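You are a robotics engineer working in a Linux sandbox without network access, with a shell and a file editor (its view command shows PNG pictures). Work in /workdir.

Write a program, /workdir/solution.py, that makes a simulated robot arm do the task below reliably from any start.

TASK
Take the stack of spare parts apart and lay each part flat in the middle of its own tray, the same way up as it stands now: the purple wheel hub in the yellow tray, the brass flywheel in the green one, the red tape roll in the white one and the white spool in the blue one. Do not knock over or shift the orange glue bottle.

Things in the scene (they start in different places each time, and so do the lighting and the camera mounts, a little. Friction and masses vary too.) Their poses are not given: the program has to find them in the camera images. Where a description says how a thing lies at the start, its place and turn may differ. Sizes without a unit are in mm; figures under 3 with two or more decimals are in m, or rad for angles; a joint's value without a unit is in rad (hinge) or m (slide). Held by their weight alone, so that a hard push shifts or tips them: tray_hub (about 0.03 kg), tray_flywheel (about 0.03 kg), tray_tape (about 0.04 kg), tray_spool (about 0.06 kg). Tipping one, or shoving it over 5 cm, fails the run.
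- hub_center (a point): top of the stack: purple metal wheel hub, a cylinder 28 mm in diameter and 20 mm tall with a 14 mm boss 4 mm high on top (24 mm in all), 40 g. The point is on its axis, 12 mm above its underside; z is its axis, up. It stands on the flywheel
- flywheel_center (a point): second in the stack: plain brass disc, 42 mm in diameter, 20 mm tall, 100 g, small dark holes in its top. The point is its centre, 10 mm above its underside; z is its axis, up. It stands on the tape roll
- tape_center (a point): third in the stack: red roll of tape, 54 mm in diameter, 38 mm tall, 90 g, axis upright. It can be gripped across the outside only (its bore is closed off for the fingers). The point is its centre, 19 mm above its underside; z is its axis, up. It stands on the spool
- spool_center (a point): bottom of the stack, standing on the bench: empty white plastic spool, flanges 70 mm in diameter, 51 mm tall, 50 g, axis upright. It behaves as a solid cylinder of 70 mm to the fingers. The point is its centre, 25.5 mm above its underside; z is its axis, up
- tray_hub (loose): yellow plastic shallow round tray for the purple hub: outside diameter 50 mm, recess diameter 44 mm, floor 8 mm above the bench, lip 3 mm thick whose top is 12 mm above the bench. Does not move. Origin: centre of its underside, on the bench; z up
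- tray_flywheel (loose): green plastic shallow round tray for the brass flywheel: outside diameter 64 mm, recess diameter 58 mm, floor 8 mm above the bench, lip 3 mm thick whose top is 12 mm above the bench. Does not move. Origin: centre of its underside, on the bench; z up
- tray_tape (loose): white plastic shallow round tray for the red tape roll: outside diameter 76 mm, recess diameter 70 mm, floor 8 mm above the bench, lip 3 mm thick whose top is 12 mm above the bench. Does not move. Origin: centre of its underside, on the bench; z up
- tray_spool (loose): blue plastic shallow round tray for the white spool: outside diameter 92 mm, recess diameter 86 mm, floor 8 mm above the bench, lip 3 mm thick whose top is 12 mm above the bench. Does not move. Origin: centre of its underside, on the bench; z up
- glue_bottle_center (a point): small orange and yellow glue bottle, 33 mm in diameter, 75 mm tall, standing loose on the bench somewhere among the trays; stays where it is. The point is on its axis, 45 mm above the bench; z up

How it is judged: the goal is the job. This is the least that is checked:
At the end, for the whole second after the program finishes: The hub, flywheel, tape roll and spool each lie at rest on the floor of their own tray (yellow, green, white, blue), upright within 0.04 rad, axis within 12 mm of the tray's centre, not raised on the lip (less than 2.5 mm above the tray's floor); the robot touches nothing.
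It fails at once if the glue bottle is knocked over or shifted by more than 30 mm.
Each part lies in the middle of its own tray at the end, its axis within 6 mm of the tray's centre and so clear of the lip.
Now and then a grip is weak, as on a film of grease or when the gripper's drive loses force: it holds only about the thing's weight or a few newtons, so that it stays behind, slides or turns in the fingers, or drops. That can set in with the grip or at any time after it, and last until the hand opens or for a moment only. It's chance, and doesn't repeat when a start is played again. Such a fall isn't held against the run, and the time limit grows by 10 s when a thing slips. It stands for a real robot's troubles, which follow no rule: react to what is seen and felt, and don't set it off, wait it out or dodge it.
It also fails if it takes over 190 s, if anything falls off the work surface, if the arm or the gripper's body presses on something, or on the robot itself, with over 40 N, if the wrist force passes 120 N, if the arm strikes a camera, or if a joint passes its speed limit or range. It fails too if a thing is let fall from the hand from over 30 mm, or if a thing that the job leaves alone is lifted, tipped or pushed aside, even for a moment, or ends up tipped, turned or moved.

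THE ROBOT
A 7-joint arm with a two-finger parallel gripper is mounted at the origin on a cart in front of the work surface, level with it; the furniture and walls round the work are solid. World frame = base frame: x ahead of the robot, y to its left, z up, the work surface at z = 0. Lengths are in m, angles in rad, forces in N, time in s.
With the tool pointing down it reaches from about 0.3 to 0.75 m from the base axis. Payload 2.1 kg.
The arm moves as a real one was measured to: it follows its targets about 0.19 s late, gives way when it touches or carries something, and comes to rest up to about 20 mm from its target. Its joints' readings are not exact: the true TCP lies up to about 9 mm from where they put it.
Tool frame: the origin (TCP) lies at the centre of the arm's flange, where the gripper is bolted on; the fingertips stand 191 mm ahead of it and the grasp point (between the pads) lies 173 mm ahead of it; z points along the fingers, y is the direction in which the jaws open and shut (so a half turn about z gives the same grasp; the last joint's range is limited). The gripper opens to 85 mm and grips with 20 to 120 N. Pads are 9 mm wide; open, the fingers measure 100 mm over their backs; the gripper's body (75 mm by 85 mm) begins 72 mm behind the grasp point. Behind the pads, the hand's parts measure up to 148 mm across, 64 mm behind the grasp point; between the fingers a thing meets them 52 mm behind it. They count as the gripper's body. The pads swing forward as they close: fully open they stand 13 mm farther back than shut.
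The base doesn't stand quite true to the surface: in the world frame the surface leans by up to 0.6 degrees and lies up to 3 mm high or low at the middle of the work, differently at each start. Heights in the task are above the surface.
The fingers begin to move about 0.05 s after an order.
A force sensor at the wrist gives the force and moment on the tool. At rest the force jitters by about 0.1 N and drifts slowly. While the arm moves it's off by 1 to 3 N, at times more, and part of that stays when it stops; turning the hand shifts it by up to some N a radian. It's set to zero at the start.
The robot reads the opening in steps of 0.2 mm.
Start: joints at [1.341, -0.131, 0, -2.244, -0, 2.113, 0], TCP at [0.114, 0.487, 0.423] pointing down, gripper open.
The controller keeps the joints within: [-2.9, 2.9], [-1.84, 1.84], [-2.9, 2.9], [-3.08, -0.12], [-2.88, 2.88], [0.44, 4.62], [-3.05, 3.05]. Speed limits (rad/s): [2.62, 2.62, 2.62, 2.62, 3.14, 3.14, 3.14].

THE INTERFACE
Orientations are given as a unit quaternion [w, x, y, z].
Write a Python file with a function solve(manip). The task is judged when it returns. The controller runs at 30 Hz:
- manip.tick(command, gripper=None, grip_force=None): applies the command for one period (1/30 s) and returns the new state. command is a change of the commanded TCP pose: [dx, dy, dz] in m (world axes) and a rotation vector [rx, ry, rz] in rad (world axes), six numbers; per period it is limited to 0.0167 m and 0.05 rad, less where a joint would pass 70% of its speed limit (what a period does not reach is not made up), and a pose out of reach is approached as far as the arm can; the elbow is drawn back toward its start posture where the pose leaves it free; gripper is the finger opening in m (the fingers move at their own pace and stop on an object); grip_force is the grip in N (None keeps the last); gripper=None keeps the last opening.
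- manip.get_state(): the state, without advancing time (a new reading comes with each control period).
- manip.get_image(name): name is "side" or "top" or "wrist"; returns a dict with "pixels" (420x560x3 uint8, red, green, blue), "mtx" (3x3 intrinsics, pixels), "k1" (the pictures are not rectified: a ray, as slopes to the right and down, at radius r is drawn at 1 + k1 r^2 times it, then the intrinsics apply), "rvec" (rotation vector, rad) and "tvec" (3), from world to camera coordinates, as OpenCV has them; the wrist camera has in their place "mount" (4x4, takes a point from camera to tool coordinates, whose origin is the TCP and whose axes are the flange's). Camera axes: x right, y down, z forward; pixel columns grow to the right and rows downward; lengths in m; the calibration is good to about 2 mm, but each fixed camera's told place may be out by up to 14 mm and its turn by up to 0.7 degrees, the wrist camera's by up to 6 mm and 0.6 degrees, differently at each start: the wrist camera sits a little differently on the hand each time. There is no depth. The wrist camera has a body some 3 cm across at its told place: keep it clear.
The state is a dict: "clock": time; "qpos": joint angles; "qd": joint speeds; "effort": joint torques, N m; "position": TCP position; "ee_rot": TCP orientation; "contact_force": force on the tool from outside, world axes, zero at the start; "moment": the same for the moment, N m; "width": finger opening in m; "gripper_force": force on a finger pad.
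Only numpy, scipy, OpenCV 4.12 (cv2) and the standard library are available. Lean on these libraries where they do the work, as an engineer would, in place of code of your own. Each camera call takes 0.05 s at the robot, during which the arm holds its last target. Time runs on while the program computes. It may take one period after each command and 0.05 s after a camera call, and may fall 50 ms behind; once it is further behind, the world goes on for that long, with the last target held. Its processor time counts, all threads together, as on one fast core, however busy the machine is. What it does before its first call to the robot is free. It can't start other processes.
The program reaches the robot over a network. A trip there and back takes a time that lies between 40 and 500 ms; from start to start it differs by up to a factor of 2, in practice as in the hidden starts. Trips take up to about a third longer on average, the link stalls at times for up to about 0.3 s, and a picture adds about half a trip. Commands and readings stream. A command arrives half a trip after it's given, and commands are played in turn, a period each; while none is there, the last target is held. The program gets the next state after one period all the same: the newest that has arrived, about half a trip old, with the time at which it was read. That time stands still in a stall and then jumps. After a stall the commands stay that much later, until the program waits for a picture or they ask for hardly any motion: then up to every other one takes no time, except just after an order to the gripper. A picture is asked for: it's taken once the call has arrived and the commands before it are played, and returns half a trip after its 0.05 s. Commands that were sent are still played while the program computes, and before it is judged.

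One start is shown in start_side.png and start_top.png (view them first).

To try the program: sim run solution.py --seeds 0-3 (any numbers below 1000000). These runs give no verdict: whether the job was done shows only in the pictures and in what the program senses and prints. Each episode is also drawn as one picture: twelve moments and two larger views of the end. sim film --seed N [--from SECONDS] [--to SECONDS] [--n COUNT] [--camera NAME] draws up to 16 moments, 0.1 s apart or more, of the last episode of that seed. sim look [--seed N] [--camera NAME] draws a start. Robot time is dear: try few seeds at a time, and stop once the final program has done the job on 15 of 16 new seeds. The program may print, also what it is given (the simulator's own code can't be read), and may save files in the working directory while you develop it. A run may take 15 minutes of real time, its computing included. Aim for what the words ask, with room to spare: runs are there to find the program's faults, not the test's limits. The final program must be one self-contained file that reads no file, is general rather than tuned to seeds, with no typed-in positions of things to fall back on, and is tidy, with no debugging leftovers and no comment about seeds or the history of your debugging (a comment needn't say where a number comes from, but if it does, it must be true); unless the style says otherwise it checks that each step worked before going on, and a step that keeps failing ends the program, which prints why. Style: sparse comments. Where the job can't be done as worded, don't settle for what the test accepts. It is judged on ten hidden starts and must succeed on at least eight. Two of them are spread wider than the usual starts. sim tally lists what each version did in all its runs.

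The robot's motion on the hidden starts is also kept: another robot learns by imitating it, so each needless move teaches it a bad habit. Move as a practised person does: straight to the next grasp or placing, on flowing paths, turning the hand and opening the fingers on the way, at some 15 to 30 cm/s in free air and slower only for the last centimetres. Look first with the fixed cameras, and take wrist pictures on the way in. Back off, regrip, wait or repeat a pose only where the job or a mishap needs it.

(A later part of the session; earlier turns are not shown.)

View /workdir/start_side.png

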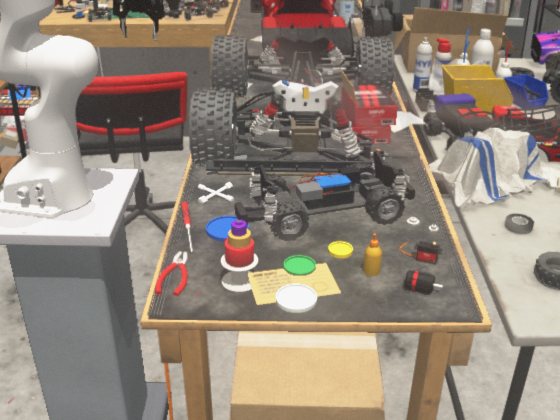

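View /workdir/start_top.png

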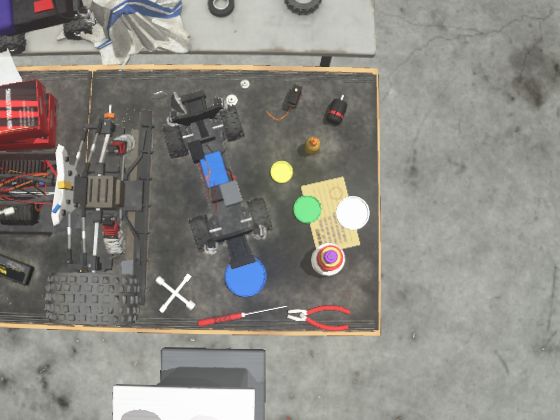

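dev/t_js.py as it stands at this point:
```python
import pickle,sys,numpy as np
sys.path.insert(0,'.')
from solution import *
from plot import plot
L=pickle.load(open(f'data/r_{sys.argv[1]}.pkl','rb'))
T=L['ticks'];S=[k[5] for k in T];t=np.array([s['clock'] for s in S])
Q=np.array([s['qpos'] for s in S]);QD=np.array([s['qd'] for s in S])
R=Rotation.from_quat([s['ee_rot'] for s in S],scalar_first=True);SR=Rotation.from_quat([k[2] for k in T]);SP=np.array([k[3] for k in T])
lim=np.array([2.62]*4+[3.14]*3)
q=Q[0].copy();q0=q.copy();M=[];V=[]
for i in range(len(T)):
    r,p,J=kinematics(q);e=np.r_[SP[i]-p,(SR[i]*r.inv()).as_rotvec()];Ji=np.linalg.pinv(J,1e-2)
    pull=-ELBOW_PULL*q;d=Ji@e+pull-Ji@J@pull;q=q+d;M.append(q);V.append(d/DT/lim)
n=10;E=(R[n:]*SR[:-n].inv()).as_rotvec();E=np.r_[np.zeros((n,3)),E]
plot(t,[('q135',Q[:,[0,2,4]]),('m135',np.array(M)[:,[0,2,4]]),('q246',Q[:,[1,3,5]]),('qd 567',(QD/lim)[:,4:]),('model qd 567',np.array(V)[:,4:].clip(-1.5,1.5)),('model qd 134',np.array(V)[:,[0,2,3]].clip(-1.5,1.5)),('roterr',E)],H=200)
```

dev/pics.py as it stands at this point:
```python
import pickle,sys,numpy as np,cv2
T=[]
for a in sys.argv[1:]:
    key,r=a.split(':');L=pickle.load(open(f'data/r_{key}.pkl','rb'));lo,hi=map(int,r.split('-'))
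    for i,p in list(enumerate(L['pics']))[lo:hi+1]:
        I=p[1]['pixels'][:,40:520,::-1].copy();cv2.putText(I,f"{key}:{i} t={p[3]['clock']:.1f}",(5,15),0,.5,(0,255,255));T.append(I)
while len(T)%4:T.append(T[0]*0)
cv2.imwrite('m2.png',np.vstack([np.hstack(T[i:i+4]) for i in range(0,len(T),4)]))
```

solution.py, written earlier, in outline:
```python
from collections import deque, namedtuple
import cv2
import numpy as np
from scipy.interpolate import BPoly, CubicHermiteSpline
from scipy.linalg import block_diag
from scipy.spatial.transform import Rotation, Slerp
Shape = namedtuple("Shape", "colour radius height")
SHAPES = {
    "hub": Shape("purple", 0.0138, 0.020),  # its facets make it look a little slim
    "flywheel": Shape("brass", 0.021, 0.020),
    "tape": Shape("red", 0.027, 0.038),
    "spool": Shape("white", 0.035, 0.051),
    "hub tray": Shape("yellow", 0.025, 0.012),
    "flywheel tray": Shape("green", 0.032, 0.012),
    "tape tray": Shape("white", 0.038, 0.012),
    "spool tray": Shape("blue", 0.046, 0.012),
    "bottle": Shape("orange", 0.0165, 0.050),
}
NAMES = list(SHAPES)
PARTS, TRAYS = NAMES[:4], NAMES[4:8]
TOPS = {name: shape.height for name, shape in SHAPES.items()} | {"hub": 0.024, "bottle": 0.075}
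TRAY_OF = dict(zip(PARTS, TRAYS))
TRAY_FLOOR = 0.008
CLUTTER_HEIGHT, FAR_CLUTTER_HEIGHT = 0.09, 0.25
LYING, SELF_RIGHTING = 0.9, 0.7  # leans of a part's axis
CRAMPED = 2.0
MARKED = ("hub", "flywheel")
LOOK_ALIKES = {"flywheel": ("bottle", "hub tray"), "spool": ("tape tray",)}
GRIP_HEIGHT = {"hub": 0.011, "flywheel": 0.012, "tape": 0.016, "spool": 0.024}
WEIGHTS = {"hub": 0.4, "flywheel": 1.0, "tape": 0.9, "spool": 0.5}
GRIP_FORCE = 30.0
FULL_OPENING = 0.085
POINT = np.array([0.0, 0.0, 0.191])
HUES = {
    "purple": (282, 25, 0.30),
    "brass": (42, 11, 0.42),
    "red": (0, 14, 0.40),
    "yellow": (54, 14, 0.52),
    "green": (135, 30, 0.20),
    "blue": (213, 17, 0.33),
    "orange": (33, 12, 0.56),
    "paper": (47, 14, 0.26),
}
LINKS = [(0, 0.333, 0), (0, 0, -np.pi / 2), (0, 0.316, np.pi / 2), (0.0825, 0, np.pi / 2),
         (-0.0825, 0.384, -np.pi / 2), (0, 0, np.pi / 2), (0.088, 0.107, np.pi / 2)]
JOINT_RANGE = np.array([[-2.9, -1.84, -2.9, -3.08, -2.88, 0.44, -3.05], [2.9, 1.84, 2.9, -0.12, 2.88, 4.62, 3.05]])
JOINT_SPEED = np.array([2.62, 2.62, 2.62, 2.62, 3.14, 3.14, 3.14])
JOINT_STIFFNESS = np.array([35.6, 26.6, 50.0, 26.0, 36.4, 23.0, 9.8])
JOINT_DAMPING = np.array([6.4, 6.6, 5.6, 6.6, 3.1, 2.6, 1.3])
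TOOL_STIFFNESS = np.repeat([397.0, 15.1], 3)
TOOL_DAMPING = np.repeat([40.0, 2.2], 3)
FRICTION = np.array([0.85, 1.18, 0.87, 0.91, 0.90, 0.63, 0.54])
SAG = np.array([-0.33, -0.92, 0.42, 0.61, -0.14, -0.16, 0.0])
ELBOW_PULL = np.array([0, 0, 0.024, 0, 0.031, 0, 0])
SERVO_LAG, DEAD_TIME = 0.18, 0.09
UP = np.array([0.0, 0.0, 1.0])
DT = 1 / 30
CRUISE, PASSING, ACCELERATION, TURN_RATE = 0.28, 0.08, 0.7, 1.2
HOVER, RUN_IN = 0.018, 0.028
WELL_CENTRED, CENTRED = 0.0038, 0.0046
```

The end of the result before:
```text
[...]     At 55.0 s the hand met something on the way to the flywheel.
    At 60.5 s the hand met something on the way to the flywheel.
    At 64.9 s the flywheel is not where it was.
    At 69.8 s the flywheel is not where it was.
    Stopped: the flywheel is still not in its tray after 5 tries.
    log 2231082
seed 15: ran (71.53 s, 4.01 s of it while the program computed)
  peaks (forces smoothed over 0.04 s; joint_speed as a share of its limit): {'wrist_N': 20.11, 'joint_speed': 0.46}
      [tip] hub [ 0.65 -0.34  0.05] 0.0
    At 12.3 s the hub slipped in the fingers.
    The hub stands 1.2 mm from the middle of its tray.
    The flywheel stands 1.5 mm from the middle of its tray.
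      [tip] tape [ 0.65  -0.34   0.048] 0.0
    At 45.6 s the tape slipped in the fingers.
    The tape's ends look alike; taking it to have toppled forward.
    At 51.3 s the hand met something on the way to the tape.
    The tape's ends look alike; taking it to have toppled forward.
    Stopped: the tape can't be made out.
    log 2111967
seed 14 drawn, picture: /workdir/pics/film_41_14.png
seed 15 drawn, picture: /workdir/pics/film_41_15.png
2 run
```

```bash
cd /workdir && python3 dev/t_js.py 2231082; cp m.png m4.png; python3 dev/pics.py 2231082:5-16; cp m2.png m3.png;  python3 dev/pics.py 2111967:5-24
```

View /workdir/m4.png

View /workdir/m2.png

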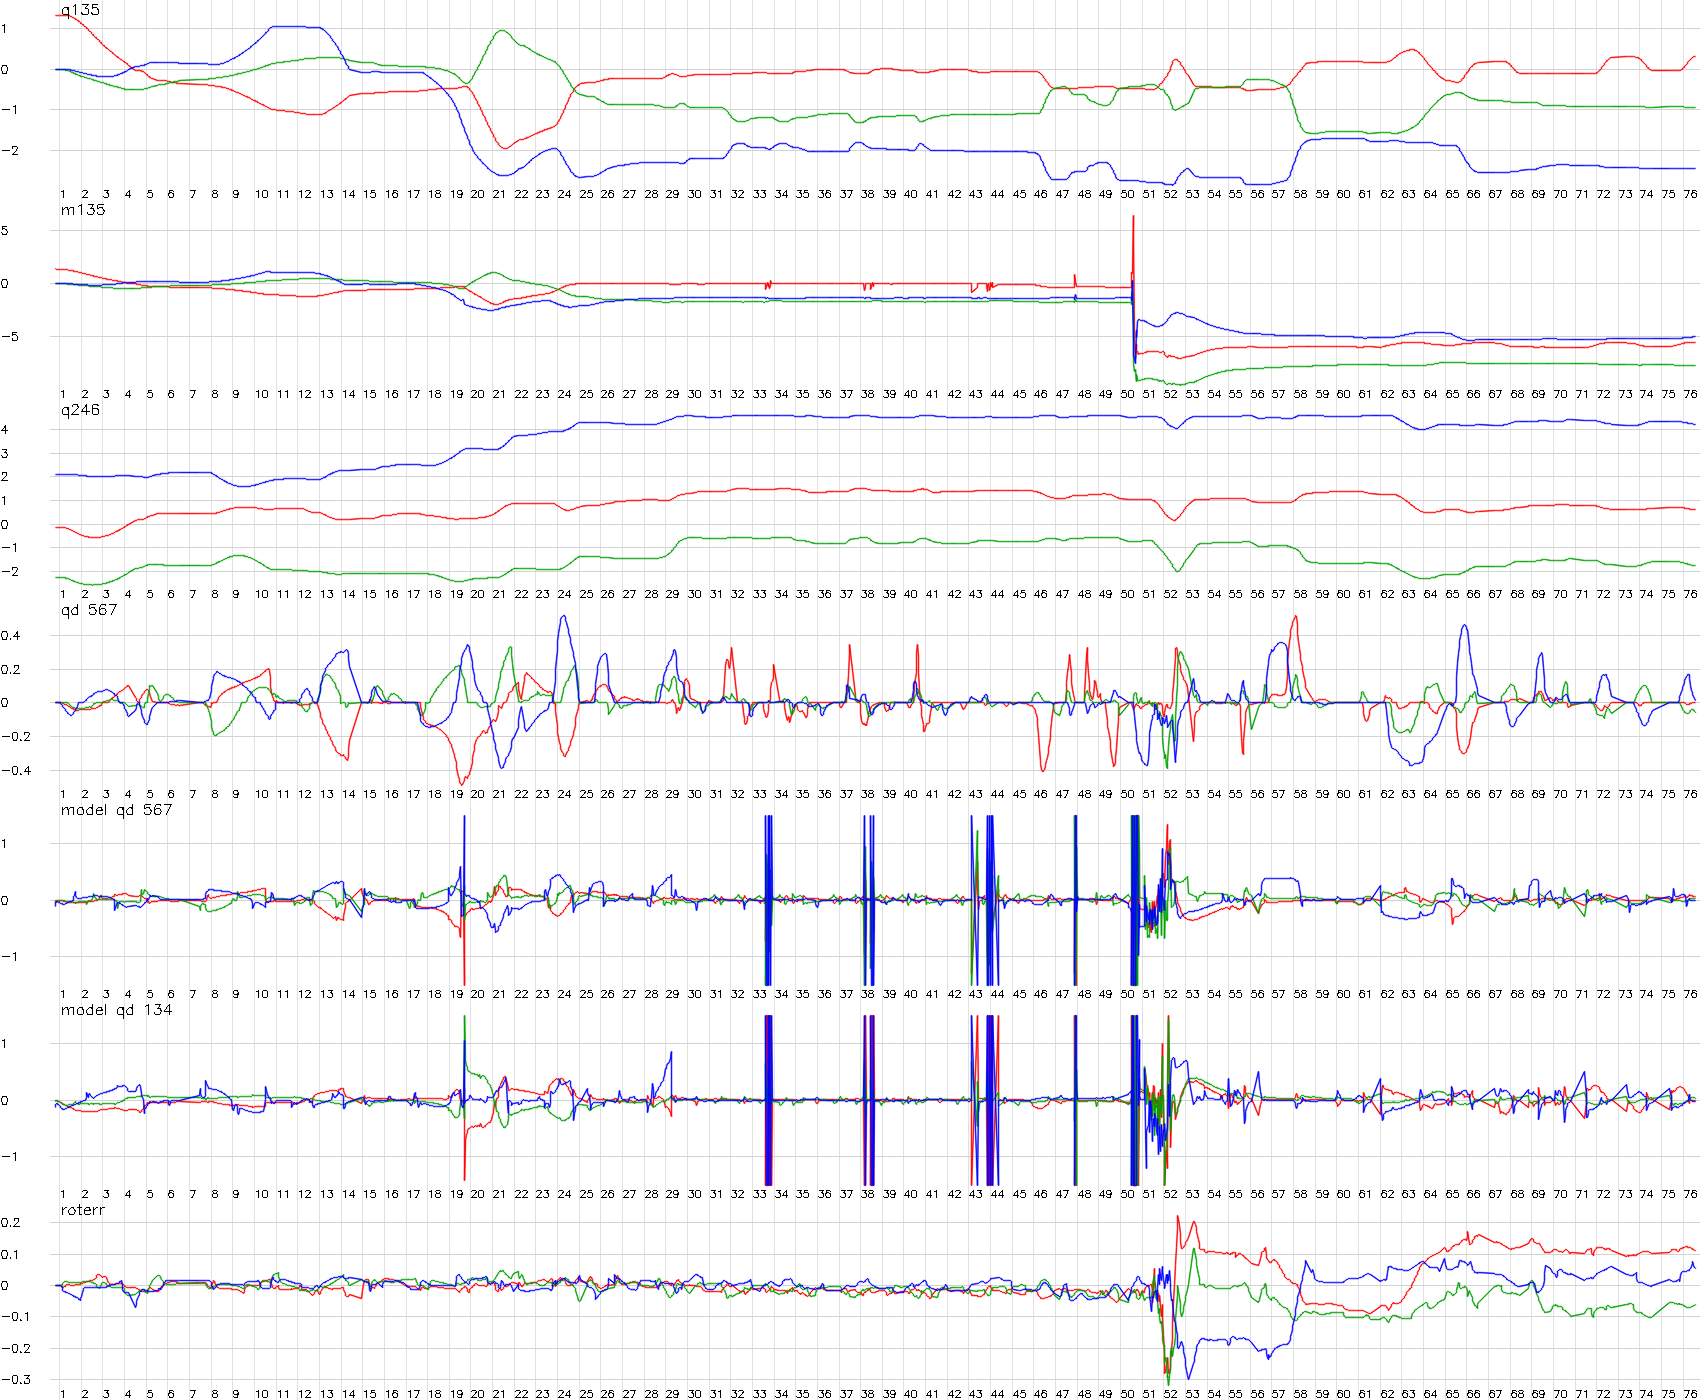

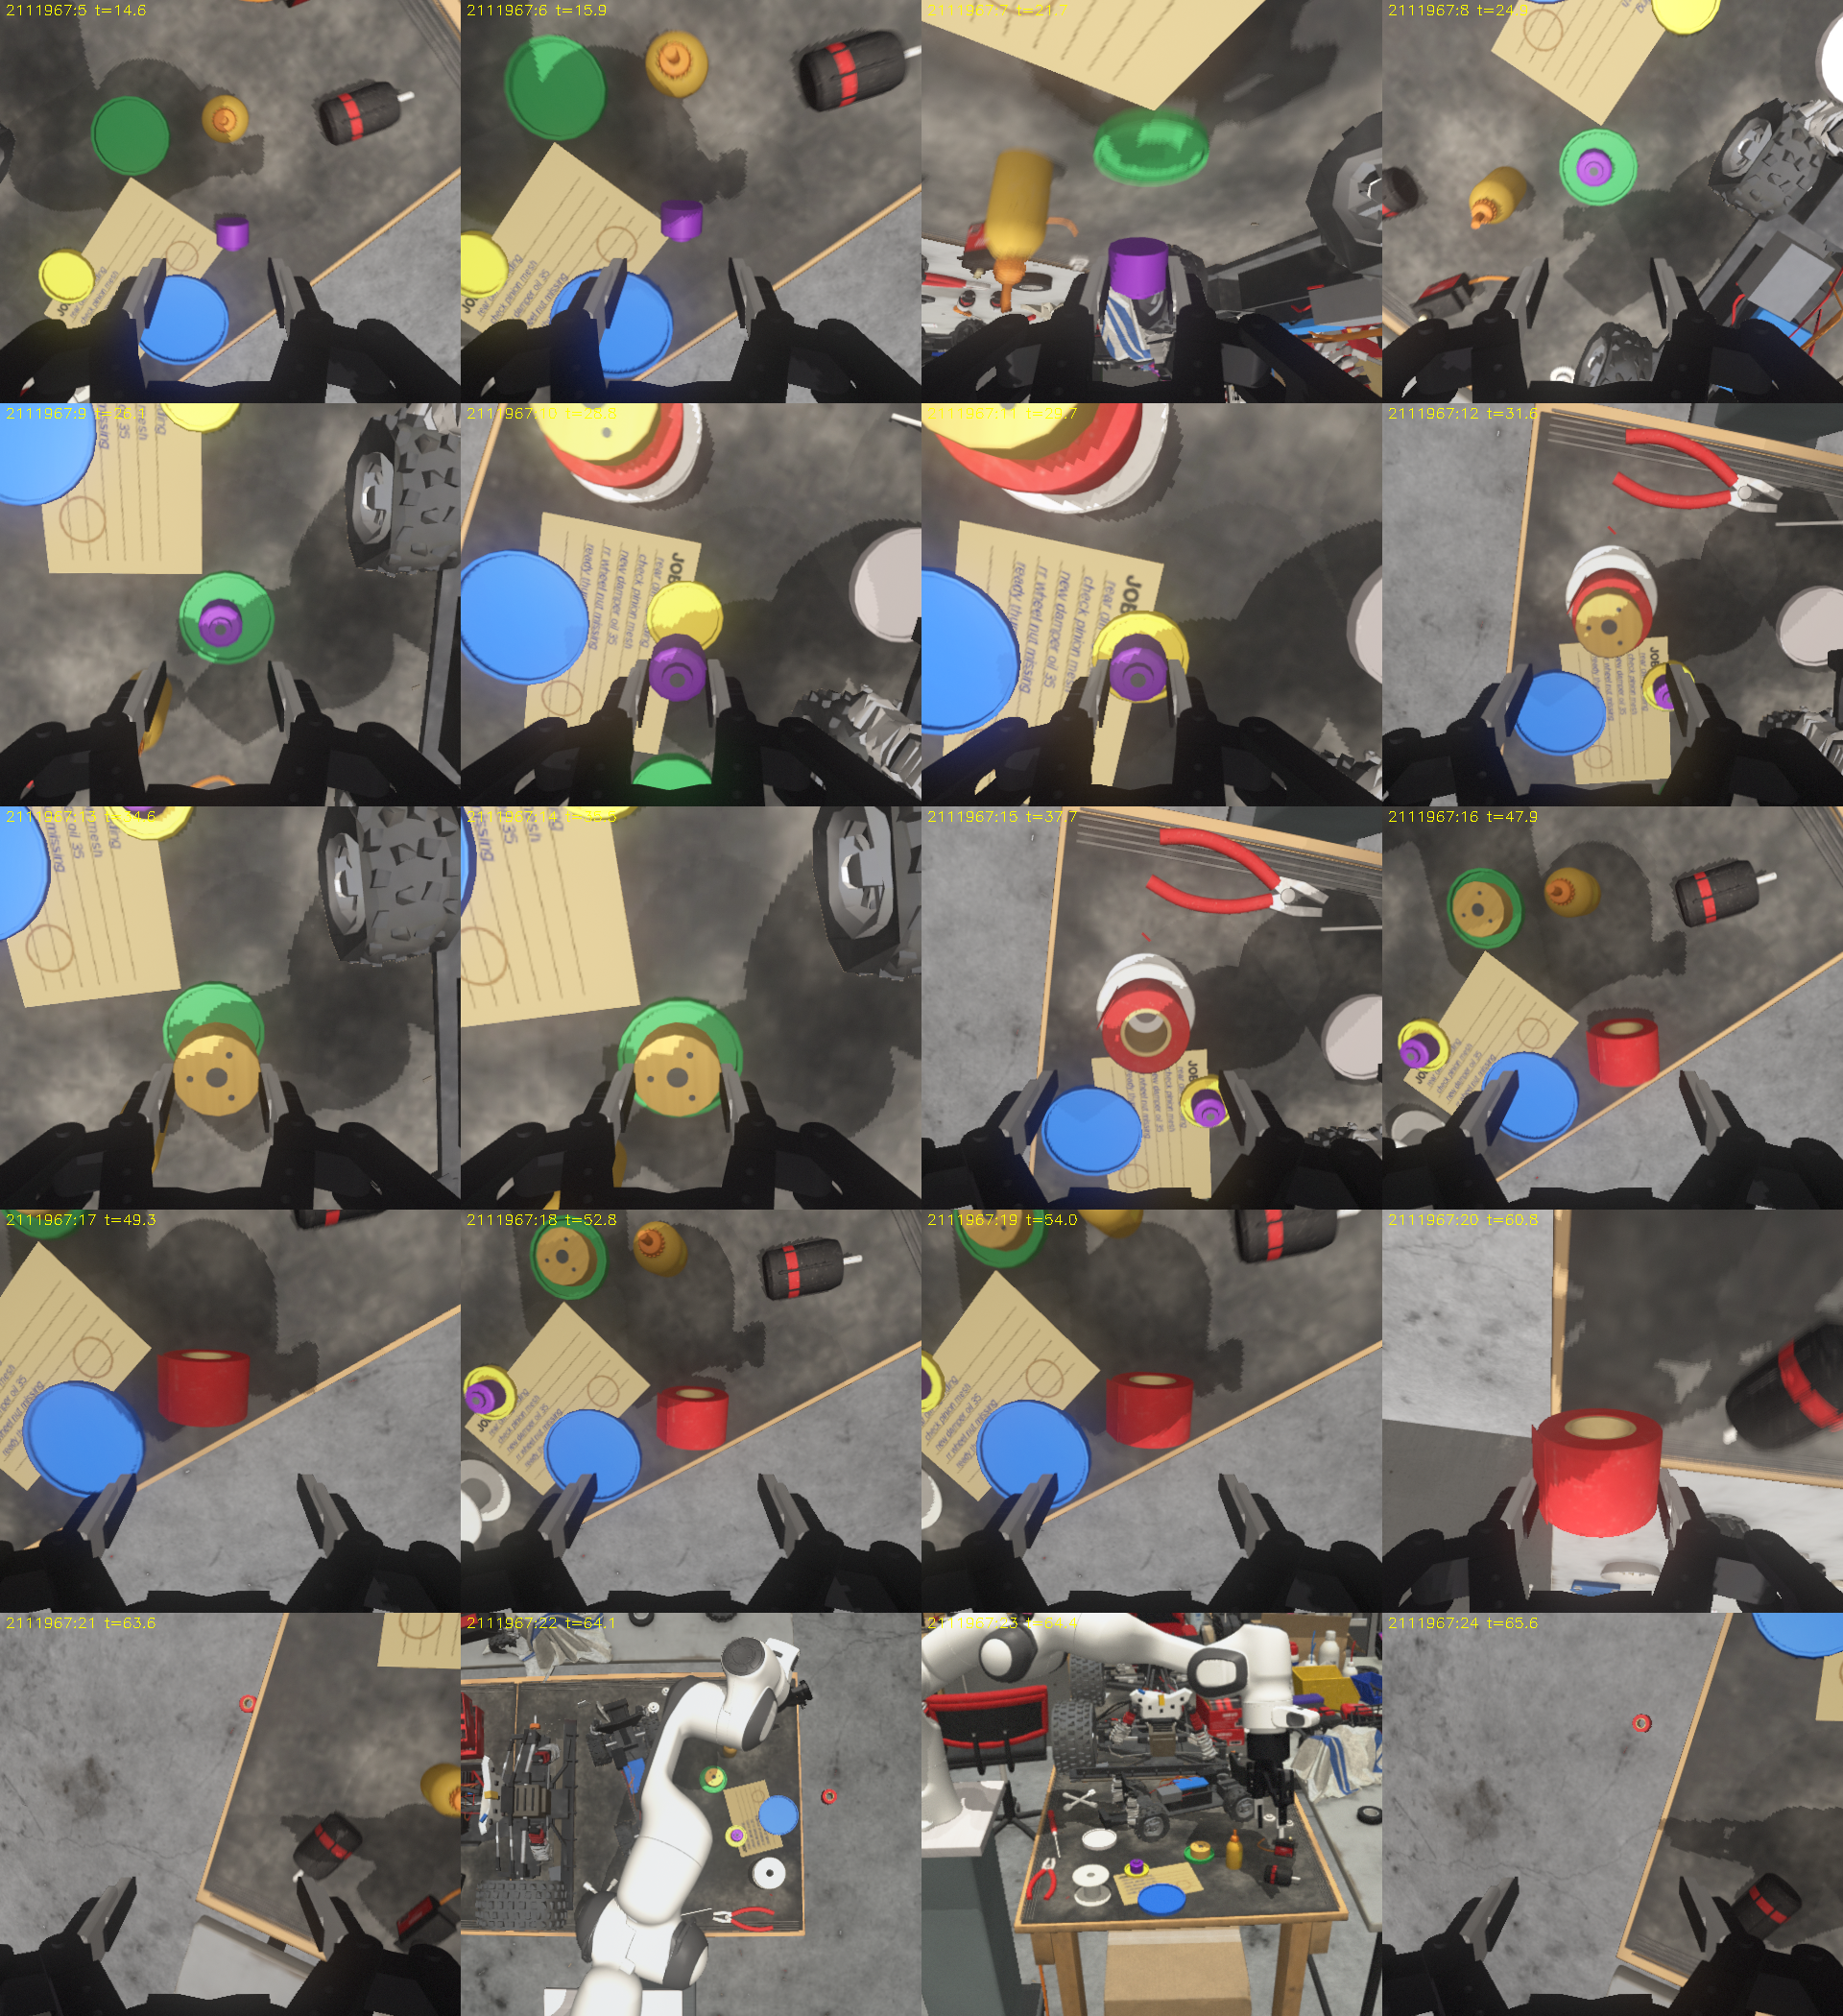

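```bash
cd /workdir && python3 - <<'E'
import pickle,numpy as np
from solution import *
np.set_printoptions(precision=0,suppress=True,linewidth=190)
L=pickle.load(open('data/r_2111967.pkl','rb'))
for j,b,a,f,pt,blur in L['obs'][10:19]:
    print(j,'pt',pt*1e3,'| tape',b[2]*1e3,a[2]*1e3,'tapetray',a[6]*1e3,'spooltray',a[7]*1e3,{n:(v[0]*1e3,round(float(v[3]),2)) for n,v in f.items()})
E
python3 dev/show.py 2111967 46 63 >/dev/null
```

View /workdir/m.png

```text
13 pt [ 635. -237.   63.] | tape [ 417. -363.   50.] [ 418. -362.   50.] tapetray [ 419. -166.   -3.] spooltray [ 548. -393.   -2.] {'flywheel tray': (array([1., 0., 3.]), 0.54)}
14 pt [ 637. -240.   20.] | tape [ 418. -362.   50.] [ 419. -362.   50.] tapetray [ 420. -165.   -3.] spooltray [ 550. -393.   -2.] {'flywheel tray': (array([2., 1., 0.]), 0.53)}
15 pt [ 419. -365.  133.] | tape [ 419. -362.   50.] [ 416. -362.   50.] tapetray [ 419. -165.   -3.] spooltray [ 552. -389.   -2.] {'tape': (array([-2., -0., -0.]), 0.89), 'spool tray': (array([ 3.,  4., -1.]), 0.84)}
16 pt [ 670. -369.  140.] | tape [ 416. -362.   50.] [ 415. -363.   50.] tapetray [ 417. -165.   -3.] spooltray [ 543. -394.   -2.] {'flywheel': (array([-9., -4., -4.]), 0.99), 'flywheel tray': (array([-12.,  -3.,  -4.]), 0.92), 'spool tray': (array([-10.,  -6.,   1.]), 0.68), 'bottle': (array([-12.,  -4.,  -1.]), 0.96)}
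17 pt [ 648. -431.   91.] | tape [ 662. -387.   25.] [ 662. -384.   25.] tapetray [ 417. -164.   -4.] spooltray [ 543. -393.   -2.] {'tape': (array([ 0.,  3., -0.]), 0.77)}
18 pt [ 659. -394.  150.] | tape [ 662. -384.   25.] [ 662. -385.   25.] tapetray [ 417. -164.   -4.] spooltray [ 542. -395.   -2.] {'spool tray': (array([-1., -2., -0.]), 0.77), 'bottle': (array([-2., -1., -1.]), 1.0)}
19 pt [ 647. -411.  101.] | tape [ 662. -387.   25.] [ 662. -385.   25.] tapetray [ 417. -163.   -4.] spooltray [ 542. -395.   -2.] {'tape': (array([-0.,  2.,  0.]), 0.77)}
20 pt [ 841. -416.   38.] | tape [ 662. -385.   25.] [ 662. -385.   25.] tapetray [ 417. -163.   -4.] spooltray [ 542. -395.   -2.] {}
21 pt [ 762. -394.  172.] | tape [ 417. -163.    4.] [ 417. -163.    4.] tapetray [ 417. -163.   -4.] spooltray [ 542. -395.   -2.] {}
```

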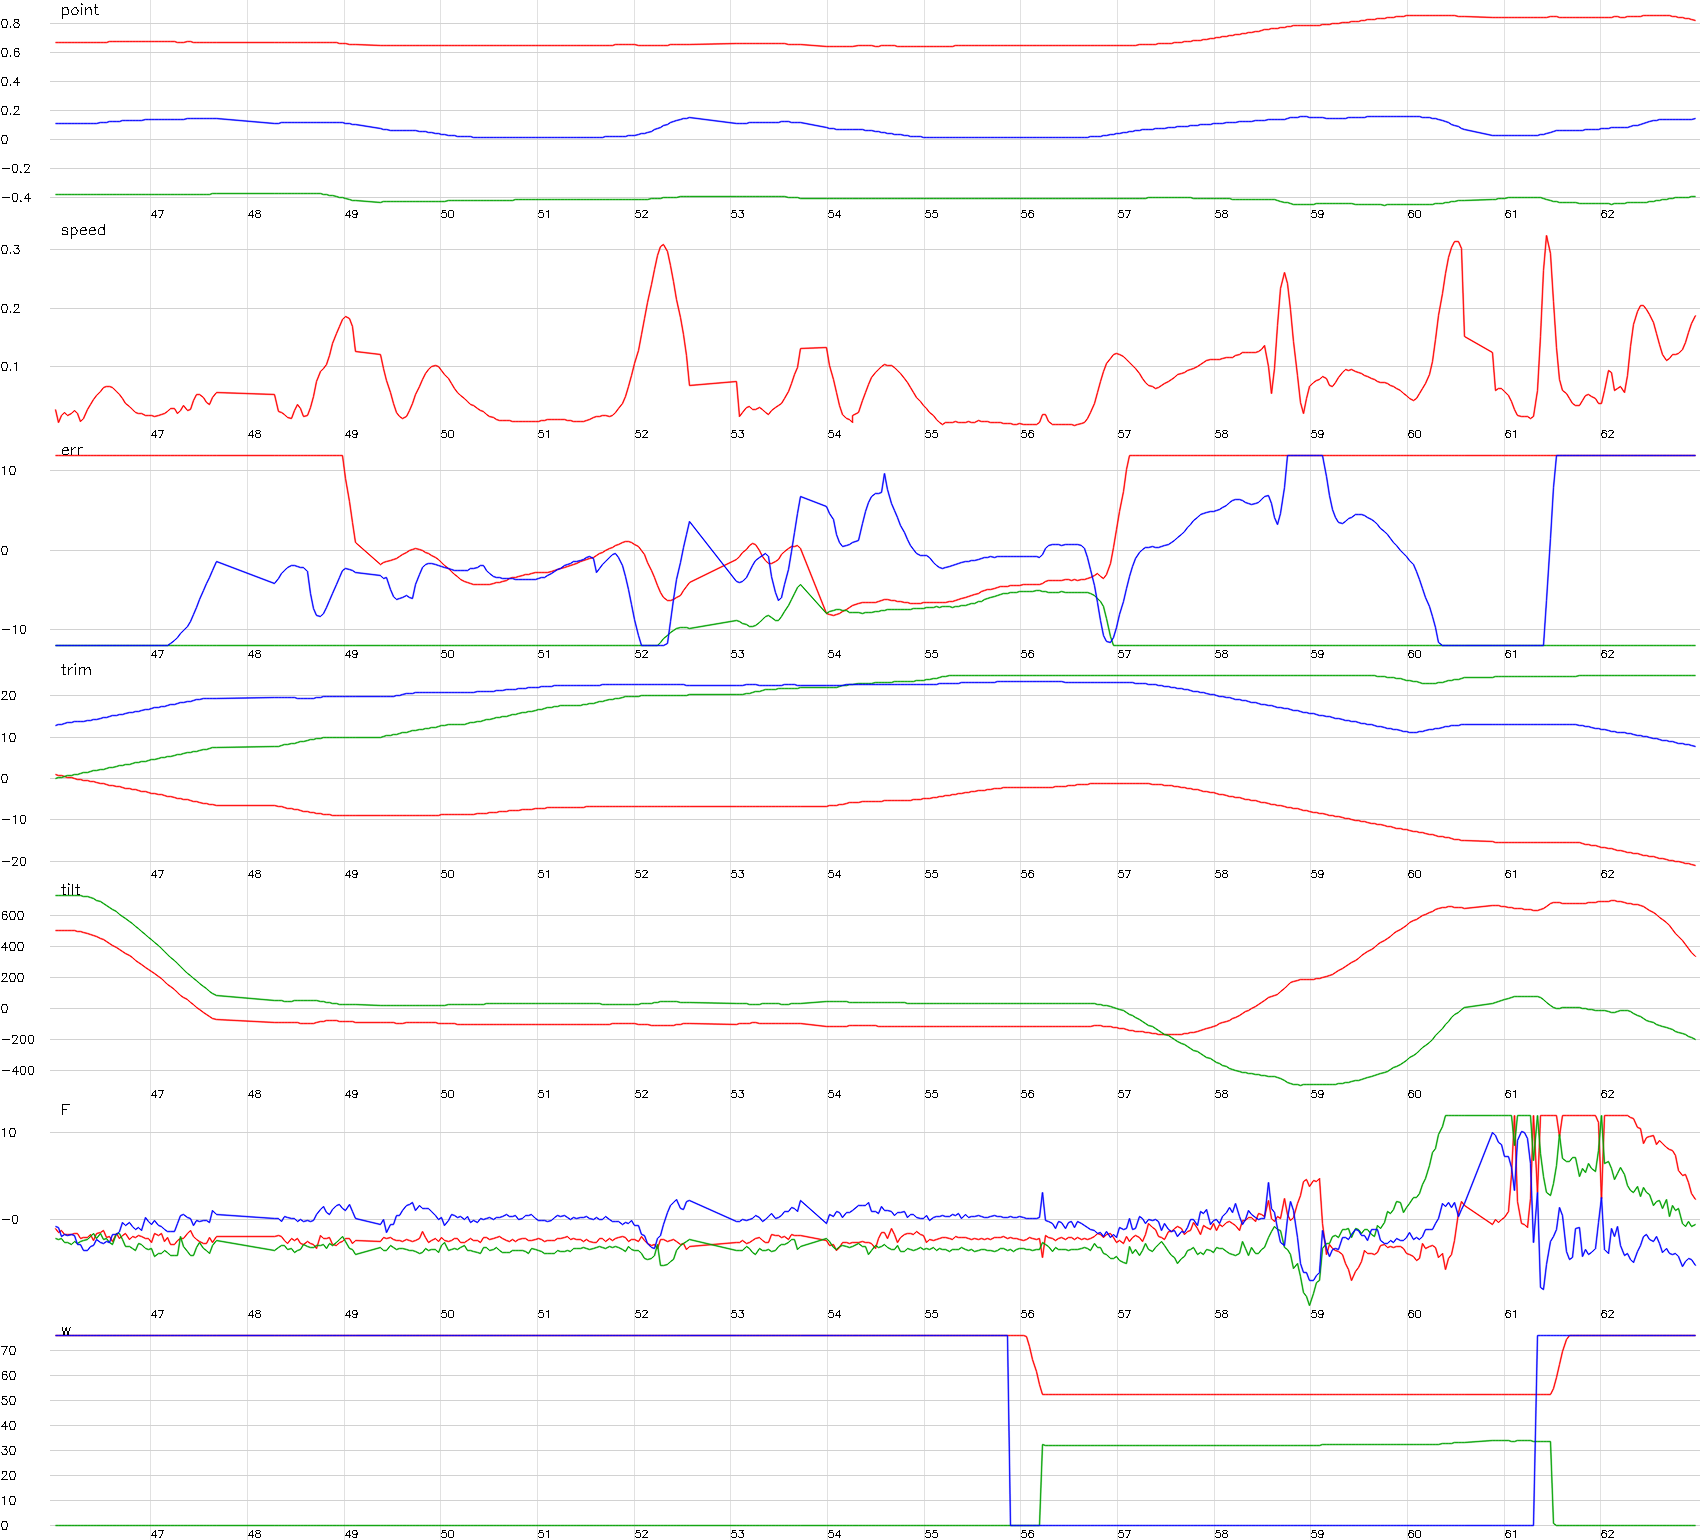

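```bash
cd /workdir && python3 - <<'E'
import pickle,numpy as np
from solution import *
np.set_printoptions(precision=2,suppress=True,linewidth=190)
L=pickle.load(open('data/r_2111967.pkl','rb'))
for k in L['ticks'][::10]:
    s=k[5]
    if 39<s['clock']<47 or 55<s['clock']<61.5:
        R=Rotation.from_quat(k[2]);print(round(s['clock'],1),'goal',k[0],'sentpt',k[3]+R.apply(POINT),'pt',s['position']+Rotation.from_quat(s['ee_rot'],scalar_first=True).apply(POINT),s['qpos'])
E
```

```text
39.4 goal [ 0.42 -0.36  0.07] sentpt [ 0.41 -0.36  0.08] pt [ 0.42 -0.36  0.06] [-0.65  0.28 -0.07 -2.21  0.04  2.48 -0.93]
39.8 goal [ 0.43 -0.36  0.09] sentpt [ 0.43 -0.37  0.09] pt [ 0.42 -0.36  0.07] [-0.65  0.27 -0.07 -2.21  0.03  2.47 -0.93]
40.1 goal [ 0.45 -0.36  0.09] sentpt [ 0.45 -0.37  0.09] pt [ 0.43 -0.36  0.09] [-0.63  0.27 -0.06 -2.12 -0.02  2.35 -0.75]
40.4 goal [ 0.47 -0.36  0.09] sentpt [ 0.48 -0.36  0.09] pt [ 0.45 -0.36  0.09] [-0.58  0.38 -0.07 -1.93 -0.05  2.16 -0.45]
40.8 goal [ 0.5  -0.35  0.09] sentpt [ 0.5  -0.36  0.09] pt [ 0.48 -0.36  0.09] [-0.56  0.53 -0.08 -1.68 -0.02  1.94 -0.22]
41.1 goal [ 0.52 -0.35  0.09] sentpt [ 0.53 -0.36  0.09] pt [ 0.5  -0.36  0.09] [-0.56  0.71 -0.09 -1.38  0.06  1.71 -0.02]
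41.4 goal [ 0.54 -0.35  0.09] sentpt [ 0.55 -0.36  0.09] pt [ 0.52 -0.35  0.09] [-0.6   0.92 -0.09 -1.02  0.16  1.46  0.19]
41.8 goal [ 0.55 -0.35  0.09] sentpt [ 0.55 -0.35  0.09] pt [ 0.53 -0.34  0.06] [-0.66  1.18 -0.04 -0.68  0.25  1.28  0.37]
42.1 goal [ 0.57 -0.35  0.09] sentpt [ 0.54 -0.36  0.11] pt [ 0.55 -0.34  0.09] [-0.72  1.22  0.05 -0.54  0.26  1.22  0.53]
42.4 goal [ 0.57 -0.35  0.09] sentpt [ 0.58 -0.35  0.1 ] pt [ 0.54 -0.34  0.07] [-0.8   1.33  0.27 -0.43  0.14  1.16  0.67]
42.8 goal [ 0.59 -0.35  0.09] sentpt [ 0.59 -0.35  0.1 ] pt [ 0.55 -0.34  0.07] [-0.8   1.43  0.32 -0.24  0.13  1.12  0.74]
43.1 goal [ 0.61 -0.34  0.09] sentpt [ 0.61 -0.35  0.1 ] pt [ 0.56 -0.33  0.07] [-0.82  1.49  0.35 -0.18  0.2   1.12  0.89]
43.4 goal [ 0.63 -0.34  0.08] sentpt [ 0.63 -0.35  0.1 ] pt [ 0.59 -0.34  0.07] [-0.87  1.54  0.42 -0.16  0.31  1.2   1.06]
43.8 goal [ 0.65 -0.34  0.07] sentpt [ 0.66 -0.35  0.09] pt [ 0.63 -0.36  0.07] [-0.9   1.6   0.47 -0.16  0.43  1.34  1.19]
44.1 goal [ 0.65 -0.34  0.05] sentpt [ 0.66 -0.35  0.06] pt [ 0.67 -0.37  0.05] [-0.9   1.66  0.5  -0.16  0.51  1.48  1.24]
44.4 goal [ 0.65 -0.34  0.05] sentpt [ 0.66 -0.35  0.06] pt [ 0.67 -0.37  0.03] [-0.9   1.69  0.5  -0.17  0.52  1.52  1.24]
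44.8 goal [ 0.65 -0.34  0.05] sentpt [ 0.66 -0.35  0.06] pt [ 0.67 -0.37  0.03] [-0.9   1.69  0.5  -0.17  0.52  1.53  1.24]
45.1 goal [ 0.65 -0.34  0.06] sentpt [ 0.65 -0.34  0.07] pt [ 0.67 -0.37  0.03] [-0.9   1.69  0.5  -0.17  0.52  1.53  1.24]
45.4 goal [ 0.65 -0.34  0.12] sentpt [ 0.64 -0.34  0.13] pt [ 0.66 -0.37  0.03] [-0.9   1.68  0.5  -0.16  0.53  1.49  1.25]
45.8 goal [ 0.65 -0.34  0.13] sentpt [ 0.65 -0.34  0.15] pt [ 0.67 -0.38  0.09] [-0.9   1.63  0.5  -0.12  0.55  1.44  1.31]
46.1 goal [ 0.65 -0.34  0.14] sentpt [ 0.65 -0.34  0.15] pt [ 0.67 -0.38  0.11] [-0.9   1.6   0.43 -0.12  0.62  1.42  1.33]
46.4 goal [ 0.65 -0.34  0.15] sentpt [ 0.65 -0.34  0.16] pt [ 0.67 -0.38  0.11] [-0.87  1.57  0.35 -0.12  0.61  1.43  1.37]
46.8 goal [ 0.65 -0.34  0.15] sentpt [ 0.64 -0.34  0.17] pt [ 0.68 -0.38  0.13] [-0.79  1.47  0.22 -0.11  0.49  1.43  1.48]
55.3 goal [ 0.65 -0.4   0.02] sentpt [ 0.65 -0.37  0.04] pt [ 0.64 -0.41  0.01] [-0.54  1.5  -0.08 -0.17  0.04  1.55  1.56]
55.6 goal [ 0.65 -0.4   0.02] sentpt [ 0.65 -0.37  0.04] pt [ 0.65 -0.41  0.01] [-0.54  1.5  -0.08 -0.16  0.04  1.55  1.56]
55.9 goal [ 0.65 -0.4   0.02] sentpt [ 0.65 -0.37  0.04] pt [ 0.65 -0.41  0.01] [-0.54  1.5  -0.08 -0.16  0.04  1.55  1.56]
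56.3 goal [ 0.65 -0.4   0.02] sentpt [ 0.65 -0.37  0.04] pt [ 0.65 -0.41  0.02] [-0.54  1.5  -0.08 -0.16  0.04  1.54  1.56]
56.6 goal [ 0.65 -0.4   0.04] sentpt [ 0.64 -0.37  0.07] pt [ 0.65 -0.41  0.02] [-0.54  1.5  -0.08 -0.16  0.04  1.54  1.56]
56.9 goal [ 0.63 -0.37  0.07] sentpt [ 0.62 -0.35  0.09] pt [ 0.65 -0.41  0.03] [-0.54  1.49 -0.1  -0.14  0.04  1.52  1.53]
57.3 goal [ 0.6  -0.35  0.08] sentpt [ 0.6  -0.33  0.11] pt [ 0.65 -0.41  0.07] [-0.49  1.46 -0.15 -0.12 -0.    1.48  1.35]
57.6 goal [ 0.58 -0.32  0.1 ] sentpt [ 0.58 -0.3   0.13] pt [ 0.67 -0.4   0.08] [-0.43  1.45 -0.19 -0.12 -0.07  1.49  1.15]
57.9 goal [ 0.56 -0.3   0.11] sentpt [ 0.55 -0.28  0.14] pt [ 0.69 -0.41  0.1 ] [-0.39  1.44 -0.21 -0.11 -0.14  1.56  0.95]
58.3 goal [ 0.54 -0.27  0.13] sentpt [ 0.53 -0.24  0.15] pt [ 0.72 -0.41  0.12] [-0.36  1.44 -0.21 -0.11 -0.2   1.66  0.76]
58.6 goal [ 0.53 -0.26  0.13] sentpt [ 0.52 -0.24  0.16] pt [ 0.76 -0.41  0.13] [-0.36  1.44 -0.17 -0.12 -0.23  1.79  0.56]
58.9 goal [ 0.52 -0.25  0.14] sentpt [ 0.5  -0.23  0.16] pt [ 0.79 -0.45  0.16] [-0.39  1.41 -0.15 -0.18 -0.27  1.96  0.51]
59.3 goal [ 0.5  -0.22  0.15] sentpt [ 0.48 -0.2   0.17] pt [ 0.8  -0.44  0.14] [-0.39  1.47 -0.12 -0.11 -0.29  2.    0.39]
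59.6 goal [ 0.47 -0.2   0.16] sentpt [ 0.45 -0.18  0.17] pt [ 0.83 -0.45  0.16] [-0.43  1.48 -0.01 -0.11 -0.29  2.14  0.15]
59.9 goal [ 0.45 -0.17  0.16] sentpt [ 0.43 -0.15  0.17] pt [ 0.85 -0.45  0.16] [-0.48  1.5   0.13 -0.11 -0.26  2.28 -0.16]
60.3 goal [ 0.44 -0.16  0.09] sentpt [ 0.42 -0.13  0.12] pt [ 0.86 -0.45  0.15] [-0.53  1.54  0.31 -0.11 -0.14  2.35 -0.56]
60.6 goal [ 0.44 -0.16  0.05] sentpt [ 0.42 -0.13  0.07] pt [ 0.85 -0.42  0.07] [-0.57  1.63  0.47 -0.11 -0.02  2.31 -0.89]
61.2 goal [ 0.44 -0.16  0.05] sentpt [ 0.42 -0.14  0.07] pt [ 0.84 -0.4   0.03] [-0.57  1.68  0.5  -0.11  0.03  2.3  -0.98]
```

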